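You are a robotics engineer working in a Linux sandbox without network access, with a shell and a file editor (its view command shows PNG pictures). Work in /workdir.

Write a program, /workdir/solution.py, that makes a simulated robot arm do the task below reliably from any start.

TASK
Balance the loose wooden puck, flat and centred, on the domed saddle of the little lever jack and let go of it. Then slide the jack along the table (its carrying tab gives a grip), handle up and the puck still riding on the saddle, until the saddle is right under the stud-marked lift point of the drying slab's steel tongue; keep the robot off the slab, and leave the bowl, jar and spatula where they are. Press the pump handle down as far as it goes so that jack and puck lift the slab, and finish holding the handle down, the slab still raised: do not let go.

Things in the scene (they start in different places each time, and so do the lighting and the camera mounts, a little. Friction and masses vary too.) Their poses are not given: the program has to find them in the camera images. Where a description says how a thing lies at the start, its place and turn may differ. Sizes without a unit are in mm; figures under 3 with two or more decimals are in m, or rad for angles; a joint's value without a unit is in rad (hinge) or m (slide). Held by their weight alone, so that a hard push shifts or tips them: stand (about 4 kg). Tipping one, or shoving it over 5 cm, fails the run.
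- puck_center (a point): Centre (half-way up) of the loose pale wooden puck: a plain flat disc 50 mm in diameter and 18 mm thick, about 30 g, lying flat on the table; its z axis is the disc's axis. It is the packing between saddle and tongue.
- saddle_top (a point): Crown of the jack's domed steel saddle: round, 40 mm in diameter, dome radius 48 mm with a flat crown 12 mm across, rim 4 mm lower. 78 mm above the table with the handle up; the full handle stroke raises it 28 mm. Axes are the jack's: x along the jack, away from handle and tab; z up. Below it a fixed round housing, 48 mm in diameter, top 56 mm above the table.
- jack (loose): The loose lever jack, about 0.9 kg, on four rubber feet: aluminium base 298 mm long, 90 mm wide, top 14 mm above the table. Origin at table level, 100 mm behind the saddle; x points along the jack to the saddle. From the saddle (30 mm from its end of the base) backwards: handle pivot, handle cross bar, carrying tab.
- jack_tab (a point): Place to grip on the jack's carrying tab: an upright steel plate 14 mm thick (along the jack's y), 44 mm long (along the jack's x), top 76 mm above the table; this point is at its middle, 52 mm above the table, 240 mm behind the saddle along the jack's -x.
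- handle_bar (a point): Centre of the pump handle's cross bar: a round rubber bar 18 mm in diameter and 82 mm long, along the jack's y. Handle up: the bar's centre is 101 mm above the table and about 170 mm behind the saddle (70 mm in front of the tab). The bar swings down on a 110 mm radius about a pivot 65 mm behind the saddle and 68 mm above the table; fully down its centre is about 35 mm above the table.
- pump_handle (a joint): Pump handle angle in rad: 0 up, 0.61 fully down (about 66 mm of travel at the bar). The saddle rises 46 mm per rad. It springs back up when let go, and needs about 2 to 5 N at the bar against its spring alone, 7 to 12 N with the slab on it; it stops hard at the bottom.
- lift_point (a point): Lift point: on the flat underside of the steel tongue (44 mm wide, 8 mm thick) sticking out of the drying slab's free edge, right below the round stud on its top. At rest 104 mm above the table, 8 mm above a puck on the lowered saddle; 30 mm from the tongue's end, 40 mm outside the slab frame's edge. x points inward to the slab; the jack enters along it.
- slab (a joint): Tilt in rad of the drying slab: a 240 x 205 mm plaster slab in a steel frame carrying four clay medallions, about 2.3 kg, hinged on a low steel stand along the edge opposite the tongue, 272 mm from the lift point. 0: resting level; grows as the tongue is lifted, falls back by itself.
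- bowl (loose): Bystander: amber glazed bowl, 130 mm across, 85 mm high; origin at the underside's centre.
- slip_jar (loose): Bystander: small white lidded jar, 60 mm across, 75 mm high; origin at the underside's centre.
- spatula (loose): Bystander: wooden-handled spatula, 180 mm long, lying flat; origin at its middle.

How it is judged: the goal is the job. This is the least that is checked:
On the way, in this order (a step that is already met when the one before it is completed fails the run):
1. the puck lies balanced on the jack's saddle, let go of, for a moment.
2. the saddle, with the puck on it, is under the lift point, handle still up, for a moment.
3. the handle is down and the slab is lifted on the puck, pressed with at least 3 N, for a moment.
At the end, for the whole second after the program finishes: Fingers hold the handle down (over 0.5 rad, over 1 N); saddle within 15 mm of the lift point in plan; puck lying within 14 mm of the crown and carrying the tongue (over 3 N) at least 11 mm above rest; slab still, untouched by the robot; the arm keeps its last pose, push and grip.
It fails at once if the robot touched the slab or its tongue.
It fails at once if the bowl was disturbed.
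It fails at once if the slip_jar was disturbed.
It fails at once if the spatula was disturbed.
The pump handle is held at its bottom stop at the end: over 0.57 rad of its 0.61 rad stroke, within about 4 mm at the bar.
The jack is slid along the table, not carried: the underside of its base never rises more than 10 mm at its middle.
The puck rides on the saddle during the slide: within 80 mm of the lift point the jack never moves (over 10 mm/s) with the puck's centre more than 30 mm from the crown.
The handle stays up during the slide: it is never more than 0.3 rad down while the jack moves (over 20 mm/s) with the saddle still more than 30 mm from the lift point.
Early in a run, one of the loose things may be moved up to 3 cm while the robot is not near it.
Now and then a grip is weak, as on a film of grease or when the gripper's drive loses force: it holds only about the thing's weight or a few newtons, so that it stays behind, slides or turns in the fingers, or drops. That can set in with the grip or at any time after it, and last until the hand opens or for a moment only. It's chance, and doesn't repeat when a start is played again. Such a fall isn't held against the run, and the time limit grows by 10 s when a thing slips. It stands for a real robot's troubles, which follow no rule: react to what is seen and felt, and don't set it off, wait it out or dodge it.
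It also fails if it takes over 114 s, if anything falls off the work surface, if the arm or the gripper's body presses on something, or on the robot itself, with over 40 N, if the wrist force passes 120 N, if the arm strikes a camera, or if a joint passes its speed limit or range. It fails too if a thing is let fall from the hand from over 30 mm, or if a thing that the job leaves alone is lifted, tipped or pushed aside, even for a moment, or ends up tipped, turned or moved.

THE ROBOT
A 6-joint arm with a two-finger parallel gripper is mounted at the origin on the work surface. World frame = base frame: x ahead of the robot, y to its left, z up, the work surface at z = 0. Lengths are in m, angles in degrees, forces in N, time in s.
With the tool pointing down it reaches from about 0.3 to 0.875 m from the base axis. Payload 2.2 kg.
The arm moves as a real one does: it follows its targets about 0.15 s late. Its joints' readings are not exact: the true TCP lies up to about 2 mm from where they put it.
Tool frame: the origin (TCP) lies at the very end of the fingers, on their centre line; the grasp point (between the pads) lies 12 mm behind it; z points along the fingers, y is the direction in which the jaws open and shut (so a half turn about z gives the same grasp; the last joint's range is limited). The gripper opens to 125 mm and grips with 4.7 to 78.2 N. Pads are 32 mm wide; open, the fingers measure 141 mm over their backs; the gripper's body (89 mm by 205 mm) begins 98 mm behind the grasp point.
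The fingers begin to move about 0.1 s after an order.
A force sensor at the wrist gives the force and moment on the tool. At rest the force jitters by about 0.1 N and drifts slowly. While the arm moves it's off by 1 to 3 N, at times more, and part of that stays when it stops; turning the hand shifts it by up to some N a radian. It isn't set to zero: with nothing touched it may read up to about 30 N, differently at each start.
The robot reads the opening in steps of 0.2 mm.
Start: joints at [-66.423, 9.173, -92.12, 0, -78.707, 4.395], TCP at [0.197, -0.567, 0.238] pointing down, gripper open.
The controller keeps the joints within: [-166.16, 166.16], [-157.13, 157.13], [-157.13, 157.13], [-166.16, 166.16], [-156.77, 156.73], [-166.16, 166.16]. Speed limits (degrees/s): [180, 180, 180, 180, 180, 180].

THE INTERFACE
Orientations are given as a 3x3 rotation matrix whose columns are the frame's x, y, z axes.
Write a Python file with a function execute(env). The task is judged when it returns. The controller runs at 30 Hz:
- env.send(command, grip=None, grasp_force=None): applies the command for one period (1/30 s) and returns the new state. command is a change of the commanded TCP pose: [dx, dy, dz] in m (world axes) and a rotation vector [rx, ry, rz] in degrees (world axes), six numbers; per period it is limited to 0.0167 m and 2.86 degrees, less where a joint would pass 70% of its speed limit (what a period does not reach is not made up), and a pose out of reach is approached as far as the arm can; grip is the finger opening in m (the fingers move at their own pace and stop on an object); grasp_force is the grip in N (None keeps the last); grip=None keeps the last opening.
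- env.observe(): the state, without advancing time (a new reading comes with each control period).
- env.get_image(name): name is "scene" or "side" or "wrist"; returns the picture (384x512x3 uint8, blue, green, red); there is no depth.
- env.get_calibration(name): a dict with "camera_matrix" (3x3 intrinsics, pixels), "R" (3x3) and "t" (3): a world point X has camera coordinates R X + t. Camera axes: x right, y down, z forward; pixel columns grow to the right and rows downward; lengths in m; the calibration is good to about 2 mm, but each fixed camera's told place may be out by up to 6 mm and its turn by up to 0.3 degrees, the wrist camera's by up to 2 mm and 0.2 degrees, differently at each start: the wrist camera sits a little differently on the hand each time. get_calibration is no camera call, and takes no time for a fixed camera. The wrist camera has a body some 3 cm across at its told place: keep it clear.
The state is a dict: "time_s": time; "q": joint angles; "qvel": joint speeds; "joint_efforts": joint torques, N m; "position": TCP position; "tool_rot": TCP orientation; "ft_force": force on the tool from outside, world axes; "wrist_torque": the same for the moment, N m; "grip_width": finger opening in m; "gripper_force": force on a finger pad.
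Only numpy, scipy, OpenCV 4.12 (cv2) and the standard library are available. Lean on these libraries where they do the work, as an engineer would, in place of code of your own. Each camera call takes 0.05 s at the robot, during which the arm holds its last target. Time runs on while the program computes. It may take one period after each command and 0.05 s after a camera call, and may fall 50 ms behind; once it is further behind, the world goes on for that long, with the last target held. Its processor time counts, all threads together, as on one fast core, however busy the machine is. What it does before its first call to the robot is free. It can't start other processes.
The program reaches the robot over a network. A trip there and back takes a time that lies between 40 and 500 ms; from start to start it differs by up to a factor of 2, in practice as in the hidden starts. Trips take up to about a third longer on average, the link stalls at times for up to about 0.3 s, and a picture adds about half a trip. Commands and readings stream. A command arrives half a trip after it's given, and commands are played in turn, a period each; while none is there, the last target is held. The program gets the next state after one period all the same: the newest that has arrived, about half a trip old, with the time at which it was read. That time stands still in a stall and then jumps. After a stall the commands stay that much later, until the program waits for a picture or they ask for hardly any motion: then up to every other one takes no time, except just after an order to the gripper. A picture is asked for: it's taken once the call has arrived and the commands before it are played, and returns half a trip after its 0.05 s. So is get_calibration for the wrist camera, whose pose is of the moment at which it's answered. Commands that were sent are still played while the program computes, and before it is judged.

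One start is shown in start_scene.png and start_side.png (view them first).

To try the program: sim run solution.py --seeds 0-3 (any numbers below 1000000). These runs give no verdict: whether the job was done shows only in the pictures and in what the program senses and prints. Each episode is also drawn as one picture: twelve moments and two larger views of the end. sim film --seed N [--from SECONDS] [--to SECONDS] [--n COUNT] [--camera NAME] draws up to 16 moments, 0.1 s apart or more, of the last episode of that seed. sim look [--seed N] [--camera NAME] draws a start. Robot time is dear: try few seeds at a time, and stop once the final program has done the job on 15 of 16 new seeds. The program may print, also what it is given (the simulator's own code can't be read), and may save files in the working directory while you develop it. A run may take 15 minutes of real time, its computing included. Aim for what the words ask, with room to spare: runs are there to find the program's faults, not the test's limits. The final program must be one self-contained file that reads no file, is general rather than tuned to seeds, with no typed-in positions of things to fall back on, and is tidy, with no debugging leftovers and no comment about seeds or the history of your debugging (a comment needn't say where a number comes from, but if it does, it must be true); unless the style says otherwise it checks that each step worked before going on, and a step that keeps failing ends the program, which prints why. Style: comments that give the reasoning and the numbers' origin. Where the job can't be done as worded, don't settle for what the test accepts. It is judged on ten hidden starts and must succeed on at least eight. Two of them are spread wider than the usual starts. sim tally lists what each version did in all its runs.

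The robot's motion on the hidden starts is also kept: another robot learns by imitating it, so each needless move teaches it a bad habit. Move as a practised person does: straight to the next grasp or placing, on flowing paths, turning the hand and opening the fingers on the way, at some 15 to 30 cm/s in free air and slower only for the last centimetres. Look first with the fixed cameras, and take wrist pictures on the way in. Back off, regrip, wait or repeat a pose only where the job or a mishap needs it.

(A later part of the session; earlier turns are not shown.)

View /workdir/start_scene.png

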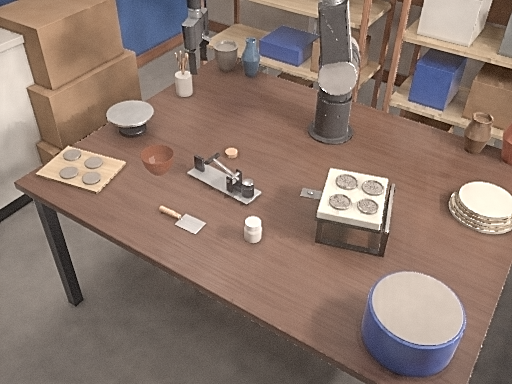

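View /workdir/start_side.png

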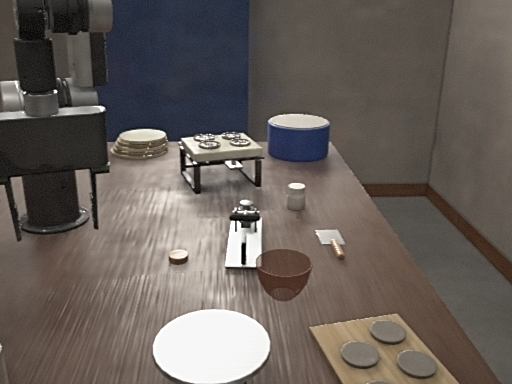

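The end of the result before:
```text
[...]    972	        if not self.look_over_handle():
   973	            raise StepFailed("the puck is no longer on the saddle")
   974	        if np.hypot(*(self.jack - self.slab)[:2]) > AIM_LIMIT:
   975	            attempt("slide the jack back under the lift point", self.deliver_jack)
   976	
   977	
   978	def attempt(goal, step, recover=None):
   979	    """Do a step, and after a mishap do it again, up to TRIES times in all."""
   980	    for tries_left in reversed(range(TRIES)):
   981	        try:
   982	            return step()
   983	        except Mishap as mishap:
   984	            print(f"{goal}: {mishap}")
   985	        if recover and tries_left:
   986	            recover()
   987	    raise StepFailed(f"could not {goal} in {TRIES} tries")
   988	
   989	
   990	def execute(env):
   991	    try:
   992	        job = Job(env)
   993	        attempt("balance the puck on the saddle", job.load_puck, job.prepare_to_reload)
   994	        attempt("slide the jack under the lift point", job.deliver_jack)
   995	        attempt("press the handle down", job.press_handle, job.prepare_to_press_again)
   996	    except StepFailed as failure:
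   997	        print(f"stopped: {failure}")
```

```bash
cd /workdir && sed -n 1,520p solution.py
```

```bash
cd /workdir && sed -n 520,1000p solution.py; sim tally
```

```text
"""Balance the puck on the jack, slide the jack under the slab's tongue and pump it up.

The scene camera finds everything roughly; the wrist camera, on the way to each grasp or
placing, finds it to about a millimetre. Every step is checked by a picture or by feel.
"""
import functools
import itertools

import cv2
import numpy as np
from scipy.interpolate import BSpline
from scipy.optimize import least_squares, minimize
from scipy.spatial.transform import Rotation

cv2.setNumThreads(1)  # the time of all threads is charged, so more of them gain nothing


class Mishap(Exception):
    """A step did not work, and is worth another try."""


class StepFailed(Exception):
    """A step did not work, and trying again did not or cannot help."""


# ---------------------------------------------------------------------------------------
# Shapes. A solid is the array of corners of a convex body, in m; a pose is (x, y, heading
# in rad) on the table. Sizes are the task's, unless marked as measured in camera pictures.
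# ---------------------------------------------------------------------------------------

def box(xs, ys, zs):
    """Box between the given limits in mm."""
    return np.array(list(itertools.product(xs, ys, zs))) / 1000


def turned(*rings):
    """Round solid about z through the given (radius, height) rings in mm."""
    angles = np.linspace(0, 2 * np.pi, 32, endpoint=False)
    return np.array([(r * np.cos(a), r * np.sin(a), z) for r, z in rings for a in angles]) / 1000


def placed(points, pose):
    """Points given in a thing's own frame, in the world."""
    c, s = np.cos(pose[2]), np.sin(pose[2])
    return np.asarray(points) @ np.array([[c, s, 0], [-s, c, 0], [0, 0, 1]]) + [pose[0], pose[1], 0]


def all_placed(solids, pose):
    return [placed(solid, pose) for solid in solids]


def wrap(angle):
    return (angle + np.pi) % (2 * np.pi) - np.pi


def relative(pose, frame):
    """A pose as seen from another: (ahead, to the left, turn)."""
    offset = placed([pose[0] - frame[0], pose[1] - frame[1], 0], (0, 0, -frame[2]))
    return np.array([offset[0], offset[1], wrap(pose[2] - frame[2])])


def compose(frame, local):
    """The inverse of relative()."""
    return np.array([*placed([local[0], local[1], 0], frame)[:2], frame[2] + local[2]])


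def fan(centre, spread, step):
    """Headings in rad, up to `spread` degrees to both sides of `centre` (rad)."""
    return centre + np.radians(np.arange(-spread, spread + step / 2, step))


DIRECTIONS = np.array([(np.cos(a), np.sin(a), 0) for a in fan(0, 179, 2)] + [(0, 0, 1), (0, 0, -1)]).T


def clearance(solids, obstacles):
    """Least gap, sideways or in height, between two sets of world solids (separating axes)."""
    fronts = np.array([(solid @ DIRECTIONS).max(axis=0) for solid in solids])
    backs = np.array([(solid @ DIRECTIONS).min(axis=0) for solid in obstacles])
    return (backs[:, None] - fronts).max(axis=2).min()


# The jack, with its origin under the saddle.
SADDLE_HEIGHT = 0.078
TAB_X, TAB_HEIGHT, TAB_THICKNESS = -0.240, 0.052, 0.014
PIVOT_X, PIVOT_HEIGHT, LEVER, BAR_RADIUS, STROKE = -0.065, 0.068, 0.110, 0.009, 0.61
BASE = box((-268, 30), (-45, 45), (12, 14))  # as much of its sides as shows in scene pictures
BASE_TOP = box((-268, 30), (-45, 45), (14,))
HOUSING = turned((24, 14), (24, 56), (20, 74), (6, 78))
SADDLE_RIM = turned((20, 74))
BALL = turned(*[(9 * np.cos(a), 9 * np.sin(a)) for a in fan(0, 90, 22.5)])[::2]
BAR = np.vstack([BALL + [-0.170, y, 0.101] for y in (-0.032, 0.032)])
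LINK_COVER = box((-60, -20), (-13, 13), (14, 40))  # estimated
FITTINGS = [
    HOUSING, BAR, LINK_COVER,
    box((-77, -53), (-32, 32), (14, 82)),  # pivot cheeks, measured
    np.vstack([box((-50,), (-6, 6), (58, 70)), box((-170,), (-6, 6), (95, 107))]),  # lever
    box((-262, -218), (-7, 7), (14, 76)),  # tab
]
JACK = [BASE] + FITTINGS

# The slab, with its origin under the lift point. The plaster's place and heights and the
# outline of the stand are measured.
PLASTER = box((46, 251), (-120, 120), (119, 143))
PLASTER_TOP = box((46, 251), (-120, 120), (143,))
STAND = box((40, 290), (-128, 128), (0, 140))
STAND_SIDES = [box((45, 290), (side * 97, side * 125), (0, 110)) for side in (-1, 1)]  # open between
DECK = box((40, 290), (-128, 128), (108, 155))  # frame, plaster and medallions
TONGUE = box((-30, 45), (-22, 22), (104, 112))
TONGUE_TOP = box((-30, 45), (-22, 22), (112,))
HINGE = np.array([0.272, 0, 0.112])  # taken as level with the tongue's top

PUCK_DIAMETER = 0.050
PUCK = turned((25, 0), (25, 18))
PUCK_TOP = turned((25, 18))
ON_SADDLE = np.array([0, 0, SADDLE_HEIGHT])

JAR = turned((30, 0), (30, 55), (26, 75))   # shoulder and lid estimated
BOWL = turned((30, 0), (55, 40), (65, 85))  # foot and belly estimated
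BLADE = box((0, 90), (-34, 34), (0, 2))     # the spatula's two parts, measured
HAFT = box((-92, 0), (-10, 10), (0, 18))

# The gripper in the tool frame.
GRASP_DEPTH = 0.012
GRIPPER_BODY = box((-45, 45), (-103, 103), (-170, -110))
BODY_IN_VIEW = box((-45, 17), (-103, 103), (-110,))  # what it covers in wrist pictures, measured


def finger_solids(width):
    half = 500 * width
    return [box((-16, 16), (side * half, side * (half + 8)), (-110, 0)) for side in (-1, 1)]


# ---------------------------------------------------------------------------------------
# Vision: a template search finds a thing, a fit to its outline then places it exactly.
# ---------------------------------------------------------------------------------------

def ramp(values, low, high):
    return np.clip((values - low) / (high - low), 0, 1)


class View:
    """A picture with its calibration, the colour cues in it, and the parts to ignore."""

    def __init__(self, image, camera_matrix, rot, trans):
        self.matrix = camera_matrix @ np.column_stack([rot, trans])
        self.eye = -rot.T @ trans
        self.hidden = np.zeros(image.shape[:2], np.uint8)
        blue, green, red = cv2.split(cv2.GaussianBlur(image.astype(np.float32), (0, 0), 0.6))

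        # The lighting varies, so colours are judged against the brown table, which fills
        # most of this window in the scene and wrist pictures.
        window = np.s_[100:270:2, 60:450:2]
        ratio = (blue + 8) / (red + 8)  # the same in light and shade; 8 calms black pixels
        table_ratio = np.percentile(ratio[window], 35)
        greyness = (ratio - table_ratio) / (1 - table_ratio)  # 0: table, 1: neutral grey
        brightness = green / np.median(green[window])
        yellow = (green - blue) - 0.35 * (red - green)  # about 0 on brown and on grey
        yellow -= np.median(yellow[window])

        # Cues for searching: 1 on that material, 0 on the table.
        self.metal = ramp(greyness, 0.2, 0.7)
        self.plaster = ramp(greyness, 0.15, 0.35) * ramp(brightness, 1.15, 1.45)
        self.china = ramp(greyness, 0.15, 0.35) * ramp(brightness, 0.7, 1.0)
        self.yellow = ramp(yellow, 3, 10)
        self.wood = self.yellow * ramp(brightness, 0.6, 0.9)
        self.black = self.metal * ramp(-brightness, -1.3, -0.9)
        self.amber = ramp(-greyness, 0.05, 0.25)
        # Cues for outlines: linear in the pixel values, so that blur does not shift an edge,
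        # and scaled so that a fall of 1 per pixel is well above the noise.
        self.light_edge = green / 8
        self.metal_edge = (blue - table_ratio * red) / 4
        self.colour_edge = cv2.merge([blue, green, red]) / 12

    def project(self, points):
        pixels = points @ self.matrix[:, :3].T + self.matrix[:, 3]
        return pixels[..., :2] / pixels[..., 2:]

    def sees(self, points):
        """Whether all these world points are in the picture and not hidden."""
        cols, rows = self.project(points).round().astype(int).T
        height, width = self.hidden.shape
        inside = (cols >= 0) & (cols < width) & (rows >= 0) & (rows < height)
        return inside.all() and not self.hidden[rows, cols].any()

    def cover(self, solids, margin=2):
        """Mask of the pixels that world solids take up, grown by a margin in pixels."""
        mask = np.zeros_like(self.hidden)
        for solid in solids:
            cv2.fillConvexPoly(mask, cv2.convexHull(self.project(solid).round().astype(np.int32)), 1)
        return cv2.dilate(mask, np.ones((2 * margin + 1,) * 2, np.uint8))

    def hide(self, solids, margin=2):
        self.hidden |= self.cover(solids, margin)

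    def search(self, layers, centre, reach, headings=(0.0,), cell=0.003, max_radius=1.0, by_area=False):
        """Best pose within `reach` of `centre` and `max_radius` of the robot, and its score.

        A layer is a cue and the solids that show it. The cue is redrawn as a map of the
        plane at their height, where moving the thing only shifts its silhouette. The score
        is the mean cue inside the silhouette less that in a rim around it: 1 at best.
        `by_area` scores the matched area instead, which a half-hidden thing does not skew.
        """
        centre = np.asarray(centre[:2])
        steps = np.ceil(np.broadcast_to(reach, 2) / cell).astype(int)
        rim = max(2, round(0.012 / cell))

        def grid(border):
            return np.meshgrid(*(c + cell * np.arange(-n - border, n + border + 1)
                                 for c, n in zip(centre, steps)))

        def silhouette(solid, heading, height):
            rays = placed(solid, (*centre, heading)) - self.eye
            return (self.eye[:2] + rays[:, :2] * (height - self.eye[2]) / rays[:, 2:] - centre) / cell

        scores = np.zeros((len(headings), 2 * steps[1] + 1, 2 * steps[0] + 1))
        for cue, solids in layers:
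            height = solids[0][:, 2].mean()
            shapes = [[silhouette(solid, heading, height) for solid in solids] for heading in headings]
            half = int(max(np.abs(part).max() for shape in shapes for part in shape)) + rim + 1
            xs, ys = grid(half)
            pixels = self.project(np.dstack([xs, ys, np.full_like(xs, height)])).astype(np.float32)
            evidence = np.where(self.hidden, 0, cue - 0.5).astype(np.float32)
            plan = cv2.remap(evidence, pixels, None, cv2.INTER_LINEAR)
            for score, shape in zip(scores, shapes):
                inside = np.zeros((2 * half + 1,) * 2, np.uint8)
                for part in shape:
                    cv2.fillConvexPoly(inside, cv2.convexHull((16 * (part + half)).astype(np.int32)), 1, shift=4)
                around = cv2.dilate(inside, np.ones((2 * rim + 1,) * 2, np.uint8)) - inside
                template = inside * cell**2 if by_area else inside / inside.sum() - around / around.sum()
                score += cv2.matchTemplate(plan, template.astype(np.float32), cv2.TM_CCORR) / len(layers)

        xs, ys = grid(0)
        scores[:, np.hypot(xs, ys) > max_radius] = -1
        turn, row, col = np.unravel_index(scores.argmax(), scores.shape)
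        return np.array([xs[row, col], ys[row, col], headings[turn]]), scores.max()

    def trace(self, cue, corners_at, values, unusable, span):
        """Find the edges within `span` pixels of the outline of the solid corners_at(values).

        Returns a function that gives the outline's distances from those edges for other
        values, and the number of outline samples that could be seen.
        """
        # One sample per 1.5 pixels of outline, each a fixed blend of two corners a and b.
        pixels = self.project(corners_at(values))
        a = cv2.convexHull(pixels.astype(np.float32), returnPoints=False).ravel()
        b = np.roll(a, -1)
        lengths = np.linalg.norm(pixels[b] - pixels[a], axis=1)
        along = np.interp(np.arange(0.5, lengths.sum(), 1.5), np.r_[0, lengths.cumsum()], np.arange(len(a) + 1))
        side = along.astype(int)
        a, b, blend = a[side], b[side], (along - side)[:, None]
        normals = (pixels[b] - pixels[a])[:, ::-1] * [1, -1] / lengths[side, None]
        points = pixels[a] * (1 - blend) + pixels[b] * blend

        size = np.array(unusable.shape[::-1])
        cols, rows = np.clip(points, 0, size - 1).astype(int).T
        visible = (unusable[rows, cols] == 0) & np.all((points > 3) & (points < size - 4), axis=1)
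        # The edge is where the cue falls most over one pixel, going outwards.
        offsets = np.arange(-span - 0.5, span + 0.6, 0.25)
        probes = (points[:, None] + offsets[:, None] * normals[:, None]).astype(np.float32)
        profile = cv2.remap(cue, probes, None, cv2.INTER_CUBIC, borderMode=cv2.BORDER_REPLICATE)
        fall = profile[:, :-4] - profile[:, 4:]
        if fall.ndim == 3:  # with a colour cue, any change counts
            fall = np.linalg.norm(fall, axis=2)
        peak = fall.argmax(axis=1)
        found = visible & (fall.max(axis=1) > 1) & (peak > 0) & (peak < fall.shape[1] - 1)
        edges = points + offsets[peak + 2, None] * normals

        def misfit(trial):
            moved = self.project(corners_at(trial))
            return ((moved[a] * (1 - blend) + moved[b] * blend - edges) * normals).sum(axis=1)[found]

        return misfit, visible.sum()

    def fit(self, outlines, guess, spans=(3, 2), place=placed):
        """Adjust the values `guess` until each place(solid, values) lies on picture edges.

        An outline is a cue, a solid and the world solids that hide it. There is one round
        per span. Returns the values and the share of the visible outline that ends up
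        within a pixel of an edge.
        """
        values = np.array(guess, float)
        masks = [self.hidden | self.cover(blockers) for _, _, blockers in outlines]
        for span in spans:
            misfits, counts = zip(*(self.trace(cue, functools.partial(place, solid), values, mask, span)
                                    for (cue, solid, _), mask in zip(outlines, masks)))
            # The weak pull to the last values holds whatever the visible edges leave free.
            last = values
            values = least_squares(
                lambda trial: np.concatenate([misfit(trial) for misfit in misfits] + [20 * (trial - last)]),
                last, loss="cauchy", f_scale=span / 4, x_scale=0.01, max_nfev=8).x
        hits = sum((np.abs(misfit(values)) < 1).sum() for misfit in misfits)
        return values, hits / max(sum(counts), 20)


TABLE_CENTRE, TABLE_REACH = (0.6, 0.0), (0.35, 0.62)  # takes in the arm's reach ahead of it
ARM_REACH = 0.875
MIN_MATCH, CLEAR_MATCH = 0.3, 0.55  # bare table scores near 0, a thing in full view 0.6 to 0.9


def locate(view, layers, near=None, spread=0, max_radius=1.0):
    """Pose and score of a thing: anywhere on the table, or close to where it last was."""
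    if near is None:
        near, _ = view.search(layers, TABLE_CENTRE, TABLE_REACH, fan(0, spread, 8), 0.008, max_radius)
    return view.search(layers, near, 0.05, fan(near[2], min(spread, 12), 3), max_radius=max_radius)


def find_slab(view, near=None):
    """The slab in a scene picture, as its two possible poses half a turn apart."""
    middle = PLASTER.mean(axis=0) * [1, 1, 0]
    solids = [PLASTER_TOP - middle, PLASTER - middle]
    if near is None:
        rough, _ = locate(view, [(view.plaster, solids[1:])], spread=88)
    else:
        rough = compose(near, middle)
    # The side faces may be lit or shaded, which can even make the slab look a quarter turn
    # off. Each reading is tried and judged by its match, its outline and a tongue sticking out.
    readings = []
    for solid, turn in itertools.product(solids, (0, np.pi / 2) if near is None else (0,)):
        guess, score = view.search([(view.plaster, [solid])], rough, 0.05, fan(rough[2] + turn, 8, 4), 0.004)
        centre, share = view.fit([(view.light_edge, part, []) for part in solids], guess, (3, 2, 2))
        poses = [compose(centre + [0, 0, flip], -middle) for flip in (0, np.pi)]
        off_plaster = np.where(view.cover([placed(PLASTER, poses[0])]), 0.5, view.metal)
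        tongue = max(view.search([(off_plaster, [TONGUE_TOP])], pose, 0.006, pose[2:])[1] for pose in poses)
        readings.append((score + share + tongue, score, share, poses))
    _, score, share, poses = max(readings, key=lambda reading: reading[0])
    if score < MIN_MATCH:
        raise StepFailed("cannot see the slab")
    return poses


class Survey:
    """Everything but the puck, as the scene camera places it (up to some 15 mm out)."""

    def __init__(self, view, earlier=None, jack=None):
        """Things are looked for where an `earlier` survey had them, the jack at `jack`."""
        self.view = view
        slabs = find_slab(view, earlier and earlier.slab)
        view.hide([placed(PLASTER, pose) for pose in slabs], margin=3)

        middle = BASE.mean(axis=0) * [1, 1, 0]
        layers = [(view.metal, [solid - middle for solid in JACK])]
        rough, _ = locate(view, layers, earlier and compose(jack, middle), spread=176)
        # Each of the two looks much the same from either end, but tongue and saddle face
        # each other.
        self.slab = min(slabs, key=lambda pose: np.hypot(*(pose - rough)[:2]))
        if np.cos(rough[2] - self.slab[2]) < 0:
            rough[2] += np.pi
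        view.hide([placed(TONGUE, self.slab)])
        rough, score = view.search(layers, rough, 0.04, fan(rough[2], 4, 2))
        if score < MIN_MATCH:
            raise StepFailed("cannot see the jack")
        rough = compose(rough, -middle)
        self.jack, share = view.fit([(view.metal_edge, BASE, all_placed(FITTINGS, rough) + [placed(STAND, self.slab)])], rough)
        view.hide(all_placed(JACK, self.jack), margin=0)

        self.poses, self.bystanders = {}, []
        self.lookalikes = [placed(PLASTER, self.slab)]  # yellowish things that are not the puck
        for name, layers, spread in (("spatula", [(view.metal, [BLADE]), (view.wood, [HAFT])], 176),
                                     ("jar", [(view.china, [JAR])], 0),
                                     ("bowl", [(view.amber, [BOWL])], 0)):
            pose, score = locate(view, layers, earlier and earlier.poses.get(name), spread)
            if score < MIN_MATCH and earlier:
                pose = earlier.poses.get(name)  # the arm may be in the way now
            elif score < MIN_MATCH:
                pose = None
            if pose is None:
                print(f"the {name} is not to be seen within reach")
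                continue
            solids = [placed(parts[0], pose) for _, parts in layers]
            self.poses[name] = pose
            self.bystanders += solids
            if name != "bowl":  # the puck can show through its glaze
                self.lookalikes += solids
                view.hide(solids, margin=3)


def see_puck(view, near, reach, level):
    """Centre of the puck lying at height `level` in a wrist picture, or None."""
    raised = np.array([0, 0, level])
    rough, score = view.search([(view.wood, [PUCK + raised])], near, reach, cell=0.002)
    # A lit side wall merges with the top, a shaded one with the table: both outlines count.
    pose, share = view.fit([(view.colour_edge, solid + raised, []) for solid in (PUCK_TOP, PUCK)], rough, (3, 2, 2))
    return pose[:2] if score > MIN_MATCH and share > 0.3 else None


def see_jack(view, near, reach, spread=3):
    """Pose of the jack in a wrist picture.

    The long edges of the bright base give side and heading. Its ends are often hidden, and
    then the dark bar and housing tell how far along it is.
    """
    layers = [(view.metal, [BASE]), (view.black, [BAR]), (view.black, [LINK_COVER])]
    rough, score = view.search(layers, near, reach, fan(near[2], spread, 1.5), by_area=True)
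    pose, share = view.fit([(view.metal_edge, BASE_TOP, all_placed(FITTINGS, rough)),
                            (view.light_edge, SADDLE_RIM, []),
                            (-view.light_edge, BAR, []),
                            (-view.light_edge, HOUSING, [placed(LINK_COVER, rough)])], rough, (6, 3, 2))
    if share < 0.4:
        raise StepFailed("lost sight of the jack")
    return pose


def see_saddle_bare(view, jack):
    """Whether a wrist picture shows that the puck is gone. Under the tongue it is all but
    hidden; there this cannot be told, and only the slab's rise proves that it is in place."""
    silhouette = view.cover([placed(PUCK + ON_SADDLE, jack)], margin=0)
    showing = silhouette > view.hidden
    # It may lie in the tongue's shade, so only the hue counts; a bare saddle gives 0.
    return showing.sum() > 0.4 * silhouette.sum() and view.yellow[showing].mean() < 0.15


def see_slab_rise(view, slab):
    """How far the lift point is above its rest, from the slab's tilt in a scene picture."""
    def tilted(solid, tilt):
        return placed(Rotation.from_rotvec([0, tilt[0], 0]).apply(solid - HINGE) + HINGE, slab)

    outlines = [(view.light_edge, solid, []) for solid in (PLASTER_TOP, PLASTER)]
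    tilt, _ = max((view.fit(outlines, [guess], place=tilted) for guess in (0, 0.04, 0.08)),
                  key=lambda result: result[1])
    return tilt[0] * HINGE[0]


def see_tongue(view, near):
    """Pose of the slab from its tongue in a wrist picture, or None if that is not `near`."""
    if not view.sees(placed(box((-34, -10), (-26, 26), (112,)), near)):
        return None
    outlines = [(view.light_edge, solid, [placed(DECK, near)]) for solid in (TONGUE_TOP, TONGUE)]
    # A narrow look is safer among the jack's edges, a wide one if `near` is poor.
    pose, share = max((view.fit(outlines, near, spans) for spans in ((4, 2, 2), (10, 4, 2, 2))),
                      key=lambda result: result[1])
    # The tongue is too short to better the heading that the whole slab gave. With only its
    # sides matched, the share stays near 0.5.
    return np.array([*pose[:2], near[2]]) if share > 0.65 else None


# ---------------------------------------------------------------------------------------
# The arm. A hand pose is (x, y, z, heading, lean): the fingertips' place, the direction in
# which the wrist camera sits, and how far the fingers lean that way, in m and rad.
# ---------------------------------------------------------------------------------------

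PERIOD = 1 / 30
# The commanded pose at the start, which the first readings miss by 10 mm as the arm sags.
# The place is the task's, with a last digit from where the arm later settles; the heading
# is joint 1 less joint 6.
START_POSE = np.array([0.1972, -0.5667, 0.2385, np.radians(-66.423 - 4.395), 0])
FREE_SPEED = 0.30
TURN_SPEED = np.radians(78)  # the controller allows 86 degrees/s


def tool_rotation(hand):
    return Rotation.from_euler("ZXY", [hand[3], np.pi, hand[4]])


def hand_at(frame, ahead, height, turn=0.0, lean=0.0):
    """Hand pose on the x axis of a pose, its heading in the turn that the last joint has."""
    x, y, heading = compose(frame, (ahead, 0, turn))
    bearing = np.arctan2(y, x)
    return np.array([x, y, height, bearing + wrap(heading - bearing), lean])


def plan_pose(hand):
    return hand[[0, 1, 3]]


def raised_to(hand, height):
    return np.array([*hand[:2], height, *hand[3:]])


def hand_solids(hand, width):
    """The fingers and the gripper's body, in the world."""
    rotation = tool_rotation(hand)
    return [rotation.apply(solid) + hand[:3] for solid in finger_solids(width) + [GRIPPER_BODY]]


def roomiest(hand, room_at, enough, spread):
    """`hand`, turned by up to `spread` degrees, but no further than it takes for enough room."""
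    def merit(turn):
        return min(room_at(hand + [0, 0, 0, turn, 0]), enough) - 0.002 * abs(turn)

    if room_at(hand) >= enough:
        return hand
    # The last joint stops at 166 degrees, counted from about the hand's bearing.
    from_bearing = hand[3] - np.arctan2(hand[1], hand[0])
    turns = [turn for turn in fan(0, spread, 10) if abs(from_bearing + turn) < np.radians(155)]
    return hand + [0, 0, 0, max(turns, key=merit, default=0), 0]


def spline(points, count=120):
    """Smooth path from the first point to the last that rounds the corners at the others."""
    degree = min(2, len(points) - 1)
    knots = np.r_[[0] * degree, np.linspace(0, 1, len(points) - degree + 1), [1] * degree]
    return BSpline(knots, np.array(points), degree)(np.linspace(0, 1, count))


class Arm:
    """Streams smooth moves to the robot and keeps track of the pose it was told."""

    def __init__(self, env):
        self.env = env
        self.pose = START_POSE.copy()
        self.grip_force = None
        # The wrist camera's mount is read once; asking at each picture would cost a trip.
        calibration = env.get_calibration("wrist")
        self.state = env.observe()
        self.camera_matrix = calibration["camera_matrix"]
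        self.mount_rot = calibration["R"] @ self.state["tool_rot"]
        self.mount_trans = calibration["R"] @ self.state["position"] + calibration["t"]

    @property
    def width(self):
        return self.state["grip_width"]

    def step(self, pose, grip=None):
        turn = (tool_rotation(pose) * tool_rotation(self.pose).inv()).as_rotvec(degrees=True)
        self.state = self.env.send(np.r_[pose[:3] - self.pose[:3], turn], grip=grip, grasp_force=self.grip_force)
        self.pose = pose

    def hold(self, seconds, grip=None):
        for _ in range(round(seconds / PERIOD)):
            self.step(self.pose, grip)
```

```text
            self.step(self.pose, grip)

    def follow(self, path, speed=FREE_SPEED, accel=0.9, grip=None, alarm=None):
        """Run along a path, easing in and out. If alarm() fires, brake and return False."""
        legs = np.diff(path, axis=0)
        # A turn counts as the distance that takes as long, so it keeps to its own limit.
        lengths = np.maximum(np.linalg.norm(legs[:, :3], axis=1),
                             np.linalg.norm(legs[:, 3:], axis=1) * speed / TURN_SPEED)
        marks = np.r_[0, np.cumsum(lengths + 1e-7)]
        # The speed rises and falls as 3u^2 - 2u^3, whose steepest slope is 1.5.
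        speed = min(speed, np.sqrt(marks[-1] * accel / 1.5))
        easing = 1.5 * speed / accel
        times = np.linspace(0, marks[-1] / speed + easing, 200)
        u = np.minimum(np.minimum(times, times[::-1]) / easing, 1)
        covered = np.cumsum(3 * u**2 - 2 * u**3)
        covered *= marks[-1] / covered[-1]

        clock, braking = 0.0, False
        slowdown = [0.8, 0.6, 0.4, 0.2]  # share of the pace in the periods after an alarm
        while clock < times[-1] and slowdown:
            clock += PERIOD * (slowdown.pop(0) if braking else 1)
            done = np.interp(clock, times, covered)
            self.step(np.array([np.interp(done, marks, column) for column in path.T]), grip)
            braking = braking or bool(alarm and alarm())
        return not braking

    def move(self, *points, **options):
        return self.follow(spline([self.pose, *points]), **options)

    def close(self, force, thickness):
        """Grip, and tell whether the fingers stopped on something of that thickness."""
        self.grip_force = force
        for _ in range(round(3.0 / PERIOD)):
            self.step(self.pose, 0.0)
            if self.width < thickness - 0.004:
                return False
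            if self.width < thickness + 0.002 and self.state["gripper_force"] > 2:
                return True
        return False

    def release(self, opening, thickness):
        """Open the fingers, and wait until they are seen to be off the thing."""
        for _ in range(round(3.0 / PERIOD)):
            self.step(self.pose, opening)
            if self.width > thickness + 0.002:
                return
        raise StepFailed("the fingers do not open")

    def fixed_view(self, name):
        calibration = self.env.get_calibration(name)
        view = View(self.env.get_image(name), calibration["camera_matrix"], calibration["R"], calibration["t"])
        self.state = self.env.observe()
        return view

    def wrist_view(self, settle=0.2):
        """Wrist picture with the gripper masked. The arm, 0.15 s late, first comes to rest."""
        self.hold(settle)
        image = self.env.get_image("wrist")
        self.state = state = self.env.observe()
        if np.linalg.norm(state["position"] - self.pose[:3]) > 0.01:
            raise StepFailed("the arm did not reach its pose")
        rot = self.mount_rot @ state["tool_rot"].T
        view = View(image, self.camera_matrix, rot, self.mount_trans - rot @ state["position"])
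        view.hide([solid @ state["tool_rot"].T + state["position"]
                   for solid in finger_solids(self.width) + [BODY_IN_VIEW]], margin=3)
        return view

    def scene_and_wrist_views(self):
        """Both pictures of one moment; the arm settles while the first is on its way."""
        self.hold(0.1)
        return self.fixed_view("scene"), self.wrist_view(settle=0)


# ---------------------------------------------------------------------------------------
# The job
# ---------------------------------------------------------------------------------------

TRIES = 4
PUCK_GRIP_HEIGHT = 0.004  # fingertips above the puck's underside: twice the arm's error
PUCK_OPENING = 0.066
RELEASE_OPENING = 0.062
PUCK_FORCE = 12.0  # 40 times its weight, yet it gives way if the saddle is met early
TAB_OPENING = 0.036
TAB_FORCE = 75.0  # the 32 mm pads have to swing the whole jack round
EASED_FORCE = 15.0
# If the pads slip and catch again, the jack is jerked to the hand's speed. The puck then
# slides by v^2 / (2 mu g): 1.4 mm at this speed, for a guessed friction of 0.3.
SLIDE_SPEED = 0.09
SLIDE_ROOM = 0.025  # several times the error in the bystanders' places
CARRY_HEIGHT = 0.14  # the handle, the tallest thing on the way, tops out at 110 mm
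LOOK_HEIGHT = 0.12
BALANCE_LIMIT = 0.0045  # the flat crown has a radius of 6 mm, and beyond it the puck slides off
AIM_LIMIT = 0.008  # about half of the 15 mm allowed between saddle and lift point
PRESS_LEAN = STROKE / 2  # square to the lever at its bottom stop
PRESS_FORCE = 24.0  # twice the most that slab and spring need
LEAST_PRESS_FORCE = 17.0  # those 12 N, the sensor's 3 N of error and a margin: surely on the stop
ARM_STIFFNESS = 3800.0  # N/m, measured against the handle's stop


def plan_slide(jack, slab, bystanders):
    """Poses of the jack on a short, smooth path to the lift point that keeps clear of things.

    The path has one free control point. It ends by running straight in along the tongue,
    or as near to that as a bystander standing there allows.
    """
    start = relative(jack, slab)
    lead_in = min(0.5 * np.hypot(*start[:2]), 0.07)
    to_slab = relative((0, 0, 0), slab)
    obstacles = all_placed(bystanders, to_slab) + STAND_SIDES
    backs = np.array([(solid @ DIRECTIONS).min(axis=0) for solid in obstacles])

    def route(shape, count):
        """`shape` is the control point's shift ahead, left and round, and the final skew."""
        end = np.array([0, 0, shape[3]])
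        entry = compose(end, (-lead_in, 0, 0))
        return spline([start, (start + entry) / 2 + shape[:3], entry, end], count)

    def sweep(shape):
        """Mean length of the base corners' paths, and their gaps to each obstacle."""
        poses = route(shape, 48)
        turns = Rotation.from_rotvec(poses * [0, 0, 1]).as_matrix()
        corners = BASE_TOP @ turns.transpose(0, 2, 1) + poses[:, None] * [1, 1, 0]
        gaps = (backs[:, None] - (corners @ DIRECTIONS).max(axis=1)).max(axis=2)
        return np.linalg.norm(np.diff(corners, axis=0), axis=2).mean(axis=1).sum(), gaps

    def cost(shape):
        length, gaps = sweep(shape)
        # Going round by 1 cm is worth it to win back 2 mm; no path is clearer than its start.
        crowding = np.maximum(np.minimum(SLIDE_ROOM, gaps[:, 0]) - gaps.min(axis=1), 0).sum()
        return length + 5 * crowding + 0.3 * abs(shape[3])

    shape = np.zeros(4)
    if cost(shape) > sweep(shape)[0] + 0.005:
        tries = [np.array([-back, left, 0, skew])
                 for back, left, skew in itertools.product((0, 0.1), (0, start[1] / 2), fan(0, 45, 15))]
        shape = min(tries, key=cost)
        simplex = shape + np.vstack([np.zeros(4), np.diag([0.04, 0.04, 0.1, 0.1])])
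        shape = minimize(cost, shape, method="Nelder-Mead", options={"initial_simplex": simplex, "maxfev": 150}).x
    gaps = sweep(shape)[1]
    if np.any(gaps.min(axis=1) < np.minimum(0.005, gaps[:, 0] - 0.002)):
        raise StepFailed("there is no clear way for the jack to the lift point")
    return [compose(slab, pose) for pose in route(shape, 120)]


def bar_contact(jack, angle):
    """Hand pose whose fingertips rest on the handle bar at this handle angle."""
    lever = STROKE / 2 - angle  # the stroke is symmetric about the horizontal
    centre = np.array([PIVOT_X - LEVER * np.cos(lever), PIVOT_HEIGHT + LEVER * np.sin(lever)])
    along = np.array([np.sin(PRESS_LEAN), -np.cos(PRESS_LEAN)])
    across = np.array([np.cos(PRESS_LEAN), np.sin(PRESS_LEAN)])
    # The bar turns as it sinks; rolling with it keeps the rubber from dragging the jack.
    return hand_at(jack, *(centre - BAR_RADIUS * along + BAR_RADIUS * lever * across), lean=PRESS_LEAN)


class Job:
    """The steps of the task, and what is known so far of where things are."""

    def __init__(self, env):
        self.arm = Arm(env)
        self.adopt(Survey(self.arm.fixed_view("scene")), drift=(0, 0))
        self.off_centre = None  # where the puck was seen, if it lies askew on the saddle
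        self.grasp = None  # hand pose at which the puck was last taken
        self.grip_height = PUCK_GRIP_HEIGHT

    def slab_solids(self):
        return all_placed([TONGUE, DECK], self.slab)

    def find_puck(self):
        """Rough place of the puck, and the height of what it lies on."""
        if self.off_centre is not None:
            return self.off_centre, SADDLE_HEIGHT

        def search(view, margin):
            view.hidden = view.cover(self.survey.lookalikes, margin)
            return locate(view, [(view.wood, [PUCK])], max_radius=ARM_REACH)

        pose, score = search(self.survey.view, 3)
        if score < CLEAR_MATCH:  # the bowl or the jack can hide it from the scene camera
            pose, score = max((pose, score), search(self.arm.fixed_view("side"), 8), key=lambda result: result[1])
        if score < MIN_MATCH:
            raise StepFailed("cannot see the puck")
        pose = pose + self.drift
        fell_on_jack = clearance([placed(BASE, self.jack)], [np.array([[*pose[:2], 0.01]])]) < 0
        return pose[:2], BASE_TOP[0, 2] if fell_on_jack else 0.0

    def adopt(self, survey, drift):
        """Take the places of things from a survey, corrected for the scene camera's error."""
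        self.survey, self.drift = survey, np.array([*drift[:2], 0])
        self.jack, self.slab = survey.jack + self.drift, survey.slab + self.drift
        self.bystanders = [solid + self.drift for solid in survey.bystanders]

    def resurvey(self):
        self.adopt(Survey(self.arm.fixed_view("scene"), self.survey, self.jack), self.drift)

    def refine_slab(self, view):
        """Place the slab by its tongue, if this wrist picture shows it; tells whether it did."""
        pose = see_tongue(view, self.slab)
        if pose is not None:
            self.slab = pose
        return pose is not None

    def room_for_grasp(self, hand):
        """Room around the open hand. Brushing the jack is no failure, so that counts as 8 mm."""
        solids = hand_solids(hand, PUCK_OPENING)
        return min(clearance(solids, self.bystanders + all_placed([STAND, TONGUE], self.slab)),
                   max(clearance(solids, all_placed(JACK, self.jack)), 0) + 0.008)

    def room_for_release(self, hand):
        return clearance(hand_solids(hand, RELEASE_OPENING), self.slab_solids())

    def pick_puck(self):
        """Fetch the puck."""
        arm = self.arm
        rough, level = self.find_puck()
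        self.off_centre = None
        # A round puck can be taken at any heading, so the hand turns half-way to the jack's.
        heading = (arm.pose[3] + hand_at(self.jack, 0, 0)[3]) / 2
        grasp = roomiest(hand_at((*rough, heading), 0, level + PUCK_GRIP_HEIGHT), self.room_for_grasp, 0.04, 90)
        lookout = raised_to(grasp, max(LOOK_HEIGHT, level + 0.06))
        arm.move(raised_to((arm.pose + 3 * grasp) / 4, CARRY_HEIGHT + 0.03), lookout, grip=PUCK_OPENING)

        # A neighbour close enough to matter if it was moved calls for a new scene picture.
        crowded = level == 0 and self.room_for_grasp(grasp) < 0.07
        scene, view = arm.scene_and_wrist_views() if crowded else (None, arm.wrist_view())
        # 60 mm takes in the fixed cameras' error and a puck that was moved meanwhile.
        centre = see_puck(view, rough, 0.06, level)
        if centre is None:
            raise Mishap("the puck is not lying flat where it seemed to be")
        grasp[:2] = centre
        if crowded:
            # The puck, seen by both cameras at once, gives the scene camera's error.
            survey = Survey(scene, self.survey, self.jack)
            seen, score = scene.search([(scene.wood, [PUCK])], centre, 0.025, cell=0.001)
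            self.adopt(survey, centre - seen[:2] if score > CLEAR_MATCH else self.drift)
        grasp = roomiest(grasp, self.room_for_grasp, 0.025, 90)
        if self.room_for_grasp(grasp) < 0.002:
            raise StepFailed("the fingers cannot get at the puck without touching something else")
        if level == 0 and clearance(hand_solids(grasp, PUCK_OPENING), [placed(BASE, self.jack)]) < 0.006:
            grasp[2] = 0.010  # a finger that meets the base then only leans on it with 4 mm of give
        arm.move(raised_to(grasp, lookout[2] - 0.02), grasp, speed=0.18)
        if not arm.close(PUCK_FORCE, PUCK_DIAMETER):
            raise Mishap("the fingers missed the puck")
        self.grasp = grasp
        self.grip_height = min(arm.state["position"][2], grasp[2] + 0.002) - level

    def puck_is_lost(self):
        return self.arm.width < PUCK_DIAMETER - 0.006

    def carry_puck(self):
        """Bring the puck to just short of the saddle. Returns its offset from the fingertips."""
        arm = self.arm
        # The saddle may start right beside the tongue, so the hand takes a heading that will
        # keep the fingers off it. It stops 85 mm short, with its camera over the saddle.
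        target = roomiest(hand_at(self.jack, 0, SADDLE_HEIGHT), self.room_for_release, 0.02, 70)
        lookout = hand_at(plan_pose(target), -0.085, CARRY_HEIGHT)
        if clearance(hand_solids(lookout, PUCK_DIAMETER), [placed(DECK, self.slab)]) < 0.045:
            lookout[2] = 0.18  # above the medallions, since the slab may have been moved by 30 mm
        crest = raised_to(arm.pose + 0.15 * (lookout - arm.pose), lookout[2] + 0.02)
        if not arm.move(raised_to(arm.pose, 0.1), crest, lookout, alarm=self.puck_is_lost):
            raise Mishap("the puck slipped out of the fingers")

        scene, view = arm.scene_and_wrist_views()
        tip = arm.state["position"]
        level = tip[2] - self.grip_height
        gripper_mask, view.hidden = view.hidden, np.zeros_like(view.hidden)  # nothing hides a held puck
        held = None if self.puck_is_lost() else see_puck(view, tip, 0.02, level)
        if held is None:
            raise Mishap("the puck is not lying level in the fingers")

        # Things may have been moved, so they are looked for afresh. Seen by both cameras at
        # once, the jack also gives the scene camera's error, which is much the same nearby.
        survey = Survey(scene, self.survey, self.jack)
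        hand_mask = gripper_mask | view.cover([placed(PUCK + [0, 0, level], (*held, 0))], margin=4)
        view.hidden = hand_mask | view.cover(all_placed([TONGUE, DECK], survey.slab + self.drift), margin=12)
        jack = see_jack(view, survey.jack, 0.03)
        self.adopt(survey, jack - survey.jack)
        view.hidden = hand_mask
        self.jack = jack
        self.refine_slab(view)
        return relative((*held, 0), (*tip[:2], arm.pose[3]))

    def way_in(self, target):
        """Nearest hand pose to `target` at which the puck can come down past the tongue."""
        shaft = turned((25, 80), (25, 200))
        finger_room = min(self.room_for_release(target), 0.008)
        for distance, bearing in itertools.product(np.arange(0, 0.027, 0.003), fan(0, 165, 30)):
            shift = distance * np.array([np.cos(bearing), np.sin(bearing), 0])
            entry = target + np.r_[shift, 0, 0]
            if (clearance([placed(shaft, self.jack + shift)], self.slab_solids()) > 0.005
                    and self.room_for_release(entry) >= finger_room):
                return entry
        raise StepFailed("the saddle is too far under the tongue to get the puck onto it")

    def set_puck_down(self, offset):
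        """Lower the puck onto the saddle and let go."""
        arm = self.arm
        # After a descent the arm rests a little above its target, so it aims 0.5 mm low.
        height = SADDLE_HEIGHT + self.grip_height - 0.0005
        target = np.r_[self.jack[:2], height, arm.pose[3:]]
        target = roomiest(target, self.room_for_release, 0.01, 40)
        # It is the puck, not the hand, that has to end up over the crown.
        target[:2] = compose(plan_pose(target), -offset)[:2]
        if self.room_for_release(target) < 0.003:
            raise StepFailed("the saddle is too far under the slab for the fingers to reach it")
        entry = self.way_in(target)
        points = [raised_to(entry, arm.pose[2] - 0.005), raised_to(entry, arm.pose[2] - 0.035)]
        if np.any(entry != target):
            # The puck goes in level, using 3 of the 8 mm between saddle and tongue.
            points += [raised_to(entry, height + 0.009), raised_to(entry, height + 0.003),
                       raised_to(target, height + 0.003)]
        # A puck that drops this late may still have landed well; the next look will tell.
        arm.move(*points, target, speed=0.14, alarm=self.puck_is_lost)
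        arm.hold(0.1)
        arm.release(RELEASE_OPENING, PUCK_DIAMETER)

    def check_balance(self):
        """Lift off the puck, and look at it and the jack on the way back to the tab."""
        arm = self.arm
        arm.move(raised_to(arm.pose, 0.115), raised_to(arm.pose, 0.15), hand_at(self.jack, -0.11, 0.155))
        view = arm.wrist_view()
        view.hide(self.slab_solids(), margin=3)
        centre = see_puck(view, self.jack, 0.025, SADDLE_HEIGHT)
        if centre is None:
            raise Mishap("the puck is not on the saddle")
        view.hide([placed(PUCK + ON_SADDLE, (*centre, 0))])
        self.jack = see_jack(view, self.jack, 0.012)
        if np.hypot(*(centre - self.jack[:2])) > BALANCE_LIMIT:
            self.off_centre = centre
            raise Mishap("the puck lies off the saddle's crown")

    def load_puck(self):
        self.pick_puck()
        self.set_puck_down(self.carry_puck())
        self.check_balance()

    def prepare_to_reload(self):
        """Empty the hand without dropping anything, and look over the table again."""
        arm = self.arm
        if abs(arm.width - PUCK_DIAMETER) < 0.004 and arm.pose[2] > LOOK_HEIGHT:
            arm.move(raised_to(self.grasp, CARRY_HEIGHT + 0.02), raised_to(self.grasp, 0.11), self.grasp)
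            arm.hold(0.15)
            if self.grasp[2] > SADDLE_HEIGHT:
                self.off_centre = self.grasp[:2]
        if arm.pose[2] < LOOK_HEIGHT:
            arm.release(PUCK_OPENING, PUCK_DIAMETER)
            arm.move(raised_to(arm.pose, CARRY_HEIGHT))
        if self.off_centre is None:
            arm.hold(0.5, PUCK_OPENING)  # a fallen puck has to come to rest
            self.resurvey()

    def slide_jack(self):
        """Take the tab, slide the saddle under the lift point, and let go."""
        arm = self.arm
        height = TAB_HEIGHT - GRASP_DEPTH
        path = np.array([hand_at(pose, TAB_X, height) for pose in plan_slide(self.jack, self.slab, self.bystanders)])
        arm.move(raised_to(path[0], arm.pose[2]), raised_to(path[0], 0.09), path[0], speed=0.25, grip=TAB_OPENING)

        firmest = 0.0

        def slipping():
            """A tab that twists pries the fingers apart, one that slides out lets them shut,
            and a failing drive shows in the pad force."""
            nonlocal firmest
            felt = arm.state["gripper_force"]
            firmest = max(firmest, felt)
            weak = felt < 0.7 * firmest or (arm.state["time_s"] > closed_at + 0.2 and felt < 0.7 * TAB_FORCE)
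            if weak or abs(arm.width - TAB_THICKNESS) > 0.002:
                # Back at full force the pads would snap the jack straight and throw the puck
                # off, so the grip is eased while the arm brakes.
                arm.grip_force = EASED_FORCE
                return True
            return False

        if arm.close(TAB_FORCE, TAB_THICKNESS):
            closed_at = arm.state["time_s"]
            # The fingers close a millimetre or two off their target. Starting from where they
            # really are keeps the aim, and neither lifts the jack nor presses it down.
            path[:, :3] += arm.state["position"] - path[0, :3]
            arm.step(path[0])
            # 0.3 m/s^2 shifts the puck's weight on the crown by a mere 0.3 mm.
            if not arm.follow(path, speed=SLIDE_SPEED, accel=0.3, alarm=slipping):
                print("the grip on the tab gave way")
            arm.hold(0.2)
        else:
            print("the fingers missed the tab")
        arm.release(TAB_OPENING, TAB_THICKNESS + 0.008)
        self.jack = compose(plan_pose(arm.pose), (-TAB_X, 0, 0))

    def look_over_handle(self):
        """Rise to above the handle, leaning the camera towards the tongue, and find jack and
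        tongue in one picture. Returns False if the puck is seen to be gone."""
        arm = self.arm
        lookout = hand_at(self.jack, -0.165, 0.165, lean=PRESS_LEAN)
        arm.move(raised_to(arm.pose, 0.1), raised_to(arm.pose, 0.155), lookout)
        view = arm.wrist_view()
        if not self.refine_slab(view):  # the jack stopped far short, or the stand has been moved
            self.resurvey()
            self.refine_slab(view)
        view.hide(self.slab_solids(), margin=1)
        # In a weak grip the jack can fall behind by the 45 mm between fingers and bar.
        self.jack = see_jack(view, compose(self.jack, (-0.025, 0, 0)), 0.05, 15)
        return not see_saddle_bare(view, self.jack)

    def deliver_jack(self):
        self.slide_jack()
        riding = self.look_over_handle()
        miss = np.hypot(*(self.jack - self.slab)[:2])
        if not riding:
            if miss < 0.08:
                raise StepFailed("the puck fell off at the tongue, where the jack may not move without it")
            self.prepare_to_reload()
            attempt("balance the puck again", self.load_puck, self.prepare_to_reload)
            raise Mishap("the puck had fallen off on the way")
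        if miss > AIM_LIMIT:
            raise Mishap(f"the saddle is {1000 * miss:.0f} mm from the lift point")

    def press_handle(self):
        """Push the handle onto its stop with both fingertips, which needs no grip."""
        arm = self.arm
        unloaded = arm.state["ft_force"]
        along = tool_rotation(arm.pose).apply([0, 0, 1])
        bottom = bar_contact(self.jack, STROKE)

        def settled_push():
            """The push once the arm is seen to have caught up with its commands."""
            begun = arm.state["time_s"]
            while (waited := arm.state["time_s"] - begun) < 2.0:
                arm.hold(PERIOD)
                there = np.linalg.norm(arm.state["position"] - arm.pose[:3]) < 0.012
                if waited > 0.5 and there and np.abs(arm.state["qvel"]).max() < 0.5:
                    break
            return (unloaded - arm.state["ft_force"]) @ along

        # The arm is a spring, so aiming past the stop sets the push without a force loop,
        # which the link's delay would make slow.
        angles = np.linspace(-0.1, STROKE + PRESS_FORCE / ARM_STIFFNESS / LEVER, 8)
        arm.move(*(bar_contact(self.jack, angle) for angle in angles), speed=0.12, accel=0.4)
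        push = settled_push()
        if 5 < push < LEAST_PRESS_FORCE:
            arm.move(arm.pose + np.r_[along * (PRESS_FORCE - push) / ARM_STIFFNESS, 0, 0], speed=0.03)
            push = settled_push()
        short = (bottom[:3] - arm.state["position"]) @ along
        if push < LEAST_PRESS_FORCE or short > 0.003:
            raise Mishap(f"the handle is not on its stop ({push:.0f} N, {1000 * short:.0f} mm to go)")

        # The full stroke lifts by 28 - 8 = 20 mm; the job asks for 11.
        rise = see_slab_rise(arm.fixed_view("scene"), self.survey.slab)
        if rise < 0.011:
            raise StepFailed(f"the handle is down, but the slab seems to have risen only {1000 * rise:.0f} mm")
        print(f"holding the handle down with {push:.0f} N, slab raised by {1000 * rise:.0f} mm")

    def prepare_to_press_again(self):
        if not self.look_over_handle():
            raise StepFailed("the puck is no longer on the saddle")
        if np.hypot(*(self.jack - self.slab)[:2]) > AIM_LIMIT:
            attempt("slide the jack back under the lift point", self.deliver_jack)


def attempt(goal, step, recover=None):
    """Do a step, and after a mishap do it again, up to TRIES times in all."""
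    for tries_left in reversed(range(TRIES)):
        try:
            return step()
        except Mishap as mishap:
            print(f"{goal}: {mishap}")
        if recover and tries_left:
            recover()
    raise StepFailed(f"could not {goal} in {TRIES} tries")


def execute(env):
    try:
        job = Job(env)
        attempt("balance the puck on the saddle", job.load_puck, job.prepare_to_reload)
        attempt("slide the jack under the lift point", job.deliver_jack)
        attempt("press the handle down", job.press_handle, job.prepare_to_press_again)
    except StepFailed as failure:
        print(f"stopped: {failure}")
versions 1-1: 1 runs
version 2, probe1.py: 1 runs, on seeds 0; peak wrist force 1 N, highest fall 0 mm, largest shift of a thing to be left alone 0 mm
version 3, probe0.py: 24 runs, on seeds 0-23; peak wrist force 1 N, highest fall 0 mm, largest shift of a thing to be left alone 0 mm
version 4, dev.py: 1 runs, on seeds 0; peak wrist force 30 N, highest fall 25 mm, largest shift of a thing to be left alone 0 mm
version 5, dev.py: 1 runs, on seeds 0; peak wrist force 6 N, highest fall 0 mm, largest shift of a thing to be left alone 0 mm
version 6, dev.py: 3 runs, on seeds 0-2; peak wrist force 29 N, highest fall 0 mm, largest shift of a thing to be left alone 0 mm
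version 7, dev.py: 4 runs, on seeds 119,134,190,254; peak wrist force 36 N, highest fall 19 mm, largest shift of a thing to be left alone 0 mm
version 8, dev.py: 4 runs, on seeds 6,119,134,139; peak wrist force 62 N, highest fall 2 mm, largest shift of a thing to be left alone 0 mm
version 9, dev.py: 4 runs, on seeds 6,134,139,214; peak wrist force 61 N, highest fall 0 mm, largest shift of a thing to be left alone 0 mm
version 10, dev.py: 6 runs, on seeds 300-305; peak wrist force 34 N, highest fall 0 mm, largest shift of a thing to be left alone 0 mm
version 11, dev.py: 4 runs, on seeds 300-303; peak wrist force 30 N, highest fall 81 mm, largest shift of a thing to be left alone 0 mm
version 12, dev.py: 2 runs, on seeds 302-303; peak wrist force 28 N, highest fall 0 mm, largest shift of a thing to be left alone 0 mm
version 13, dev.py: 1 runs, on seeds 304; peak wrist force 28 N, highest fall 1 mm, largest shift of a thing to be left alone 0 mm
The program as it stands hasn't run.
```

```bash
cd /workdir && cp solution.py pre_tidy.py && python3 - <<'EOF'
s=open('solution.py').read()
def rep(a,b):
    global s
    assert s.count(a)==1,(s.count(a),a)
    s=s.replace(a,b)
rep('''    half = 500 * width
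''','''    """The fingers at an opening in m. Each is 8 mm thick: half of 141 less 125 mm."""
    half = 500 * width
''')
rep('''        # Cues for searching: 1 on that material, 0 on the table.
''','''        # Cues for searching: 1 on that material, 0 on the table. The limits lie between the
        # values that sample pictures showed for the two.
''')
rep('''        readings.append((score + share + tongue, score, share, poses))
    _, score, share, poses = max''','''        readings.append((score + share + tongue, score, poses))
    _, score, poses = max''')
rep("(up to some 15 mm out)","(up to about 2 cm out)")
rep('''        self.jack, share = view.fit([(view.metal_edge, BASE, all_placed(FITTINGS, rough) + [placed(STAND, self.slab)])], rough)
''','''        blockers = all_placed(FITTINGS, rough) + [placed(STAND, self.slab)]
        self.jack, _ = view.fit([(view.metal_edge, BASE, blockers)], rough)
''')
rep('''            pose, score = locate(view, layers, earlier and earlier.poses.get(name), spread)
            if score < MIN_MATCH and earlier:
                pose = earlier.poses.get(name)  # the arm may be in the way now
            elif score < MIN_MATCH:
                pose = None
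''','''            last_seen = earlier and earlier.poses.get(name)
            pose, score = locate(view, layers, last_seen, spread)
            if score < MIN_MATCH:
                pose = last_seen  # the arm may be in the way now
''')
rep("rough, score = view.search(layers, near, reach, fan(near[2], spread, 1.5), by_area=True)","rough, _ = view.search(layers, near, reach, fan(near[2], spread, 1.5), by_area=True)")
rep("def hand_at(frame, ahead, height, turn=0.0, lean=0.0):","def hand_at(frame, ahead, height, lean=0.0):")
rep("compose(frame, (ahead, 0, turn))","compose(frame, (ahead, 0, 0))")
rep("FREE_SPEED = 0.30\n","FREE_SPEED = 0.30  # m/s, the top of a practised person's range\n")
rep("TRIES = 4\n","TRIES = 4  # a repeated step takes some 10 s, so this fits into the 114 s\n")
rep("PUCK_OPENING = 0.066\n","PUCK_OPENING = 0.066  # 8 mm to spare at each side, and little way to close\n")
rep("RELEASE_OPENING = 0.062\n","RELEASE_OPENING = 0.062  # narrower, since the tongue may be close by\n")
rep("TAB_OPENING = 0.036\n","TAB_OPENING = 0.036  # 11 mm to spare at the tab; on the bar the tips then straddle the lever\n")
rep("EASED_FORCE = 15.0\n","EASED_FORCE = 15.0  # too little to swing the jack with a jerk\n")
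rep("LOOK_HEIGHT = 0.12\n","LOOK_HEIGHT = 0.12  # the fingertips still clear the handle and all bystanders\n")
rep('''                    cv2.fillConvexPoly(inside, cv2.convexHull((16 * (part + half)).astype(np.int32)), 1, shift=4)
''','''                    hull = cv2.convexHull((16 * (part + half)).astype(np.int32))  # in 1/16 cells
                    cv2.fillConvexPoly(inside, hull, 1, shift=4)
''')
rep('''        along = np.interp(np.arange(0.5, lengths.sum(), 1.5), np.r_[0, lengths.cumsum()], np.arange(len(a) + 1))
''','''        marks = np.r_[0, lengths.cumsum()]
        along = np.interp(np.arange(0.5, marks[-1], 1.5), marks, np.arange(len(marks)))
''')
rep('''    pose, share = view.fit([(view.colour_edge, solid + raised, []) for solid in (PUCK_TOP, PUCK)], rough, (3, 2, 2))
''','''    outlines = [(view.colour_edge, solid + raised, []) for solid in (PUCK_TOP, PUCK)]
    pose, share = view.fit(outlines, rough, (3, 2, 2))
''')
rep('''        self.state = self.env.send(np.r_[pose[:3] - self.pose[:3], turn], grip=grip, grasp_force=self.grip_force)
''','''        command = np.r_[pose[:3] - self.pose[:3], turn]
        self.state = self.env.send(command, grip=grip, grasp_force=self.grip_force)
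''')
rep('''        shape = min(tries, key=cost)
        simplex = shape + np.vstack([np.zeros(4), np.diag([0.04, 0.04, 0.1, 0.1])])
        shape = minimize(cost, shape, method="Nelder-Mead", options={"initial_simplex": simplex, "maxfev": 150}).x
''','''        shape = min(tries, key=cost)
        simplex = shape + np.vstack([np.zeros(4), np.diag([0.04, 0.04, 0.1, 0.1])])
        options = {"initial_simplex": simplex, "maxfev": 150}
        shape = minimize(cost, shape, method="Nelder-Mead", options=options).x
''')
rep('''            pose, score = max((pose, score), search(self.arm.fixed_view("side"), 8), key=lambda result: result[1])
''','''            from_side = search(self.arm.fixed_view("side"), 8)
            pose, score = max((pose, score), from_side, key=lambda result: result[1])
''')
rep('''        path = np.array([hand_at(pose, TAB_X, height) for pose in plan_slide(self.jack, self.slab, self.bystanders)])
        arm.move(raised_to(path[0], arm.pose[2]), raised_to(path[0], 0.09), path[0], speed=0.25, grip=TAB_OPENING)
''','''        poses = plan_slide(self.jack, self.slab, self.bystanders)
        path = np.array([hand_at(pose, TAB_X, height) for pose in poses])
        arm.move(raised_to(path[0], arm.pose[2]), raised_to(path[0], 0.09), path[0],
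                 speed=0.25, grip=TAB_OPENING)
''')
rep('''        grasp = roomiest(hand_at((*rough, heading), 0, level + PUCK_GRIP_HEIGHT), self.room_for_grasp, 0.04, 90)
''','''        grasp = hand_at((*rough, heading), 0, level + PUCK_GRIP_HEIGHT)
        grasp = roomiest(grasp, self.room_for_grasp, 0.04, 90)
''')
rep('''        """Fetch the puck."""''','''        """Fetch the puck, looking at it with the wrist camera on the way down."""''')
rep('''            raise StepFailed(f"the handle is down, but the slab seems to have risen only {1000 * rise:.0f} mm")''','''            raise StepFailed(f"the handle is down, but the slab has risen only {1000 * rise:.0f} mm")''')
open('solution.py','w').write(s)
EOF
awk 'length>110{print NR": "length": "$0}' solution.py; grep -n "turn=\|note\|DBG\|seed" solution.py; python3 -m pyflakes solution.py 2>&1 | head; python3 -c "import ast;ast.parse(open('solution.py').read())"
python3 - <<'EOF'
import re,collections
s=open('/workdir/solution.py').read()
c=collections.Counter(re.findall(r'[A-Za-z_][A-Za-z_0-9]*',s))
for n in re.findall(r'^(?:\s*def |class )?([A-Za-z_]+)\s*[=(,:]',s,re.M):
    if c[n]==1: print('once',n)
EOF
```

```text
576: 111:         view = View(self.env.get_image(name), calibration["camera_matrix"], calibration["R"], calibration["t"])
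once placing
once execute
```

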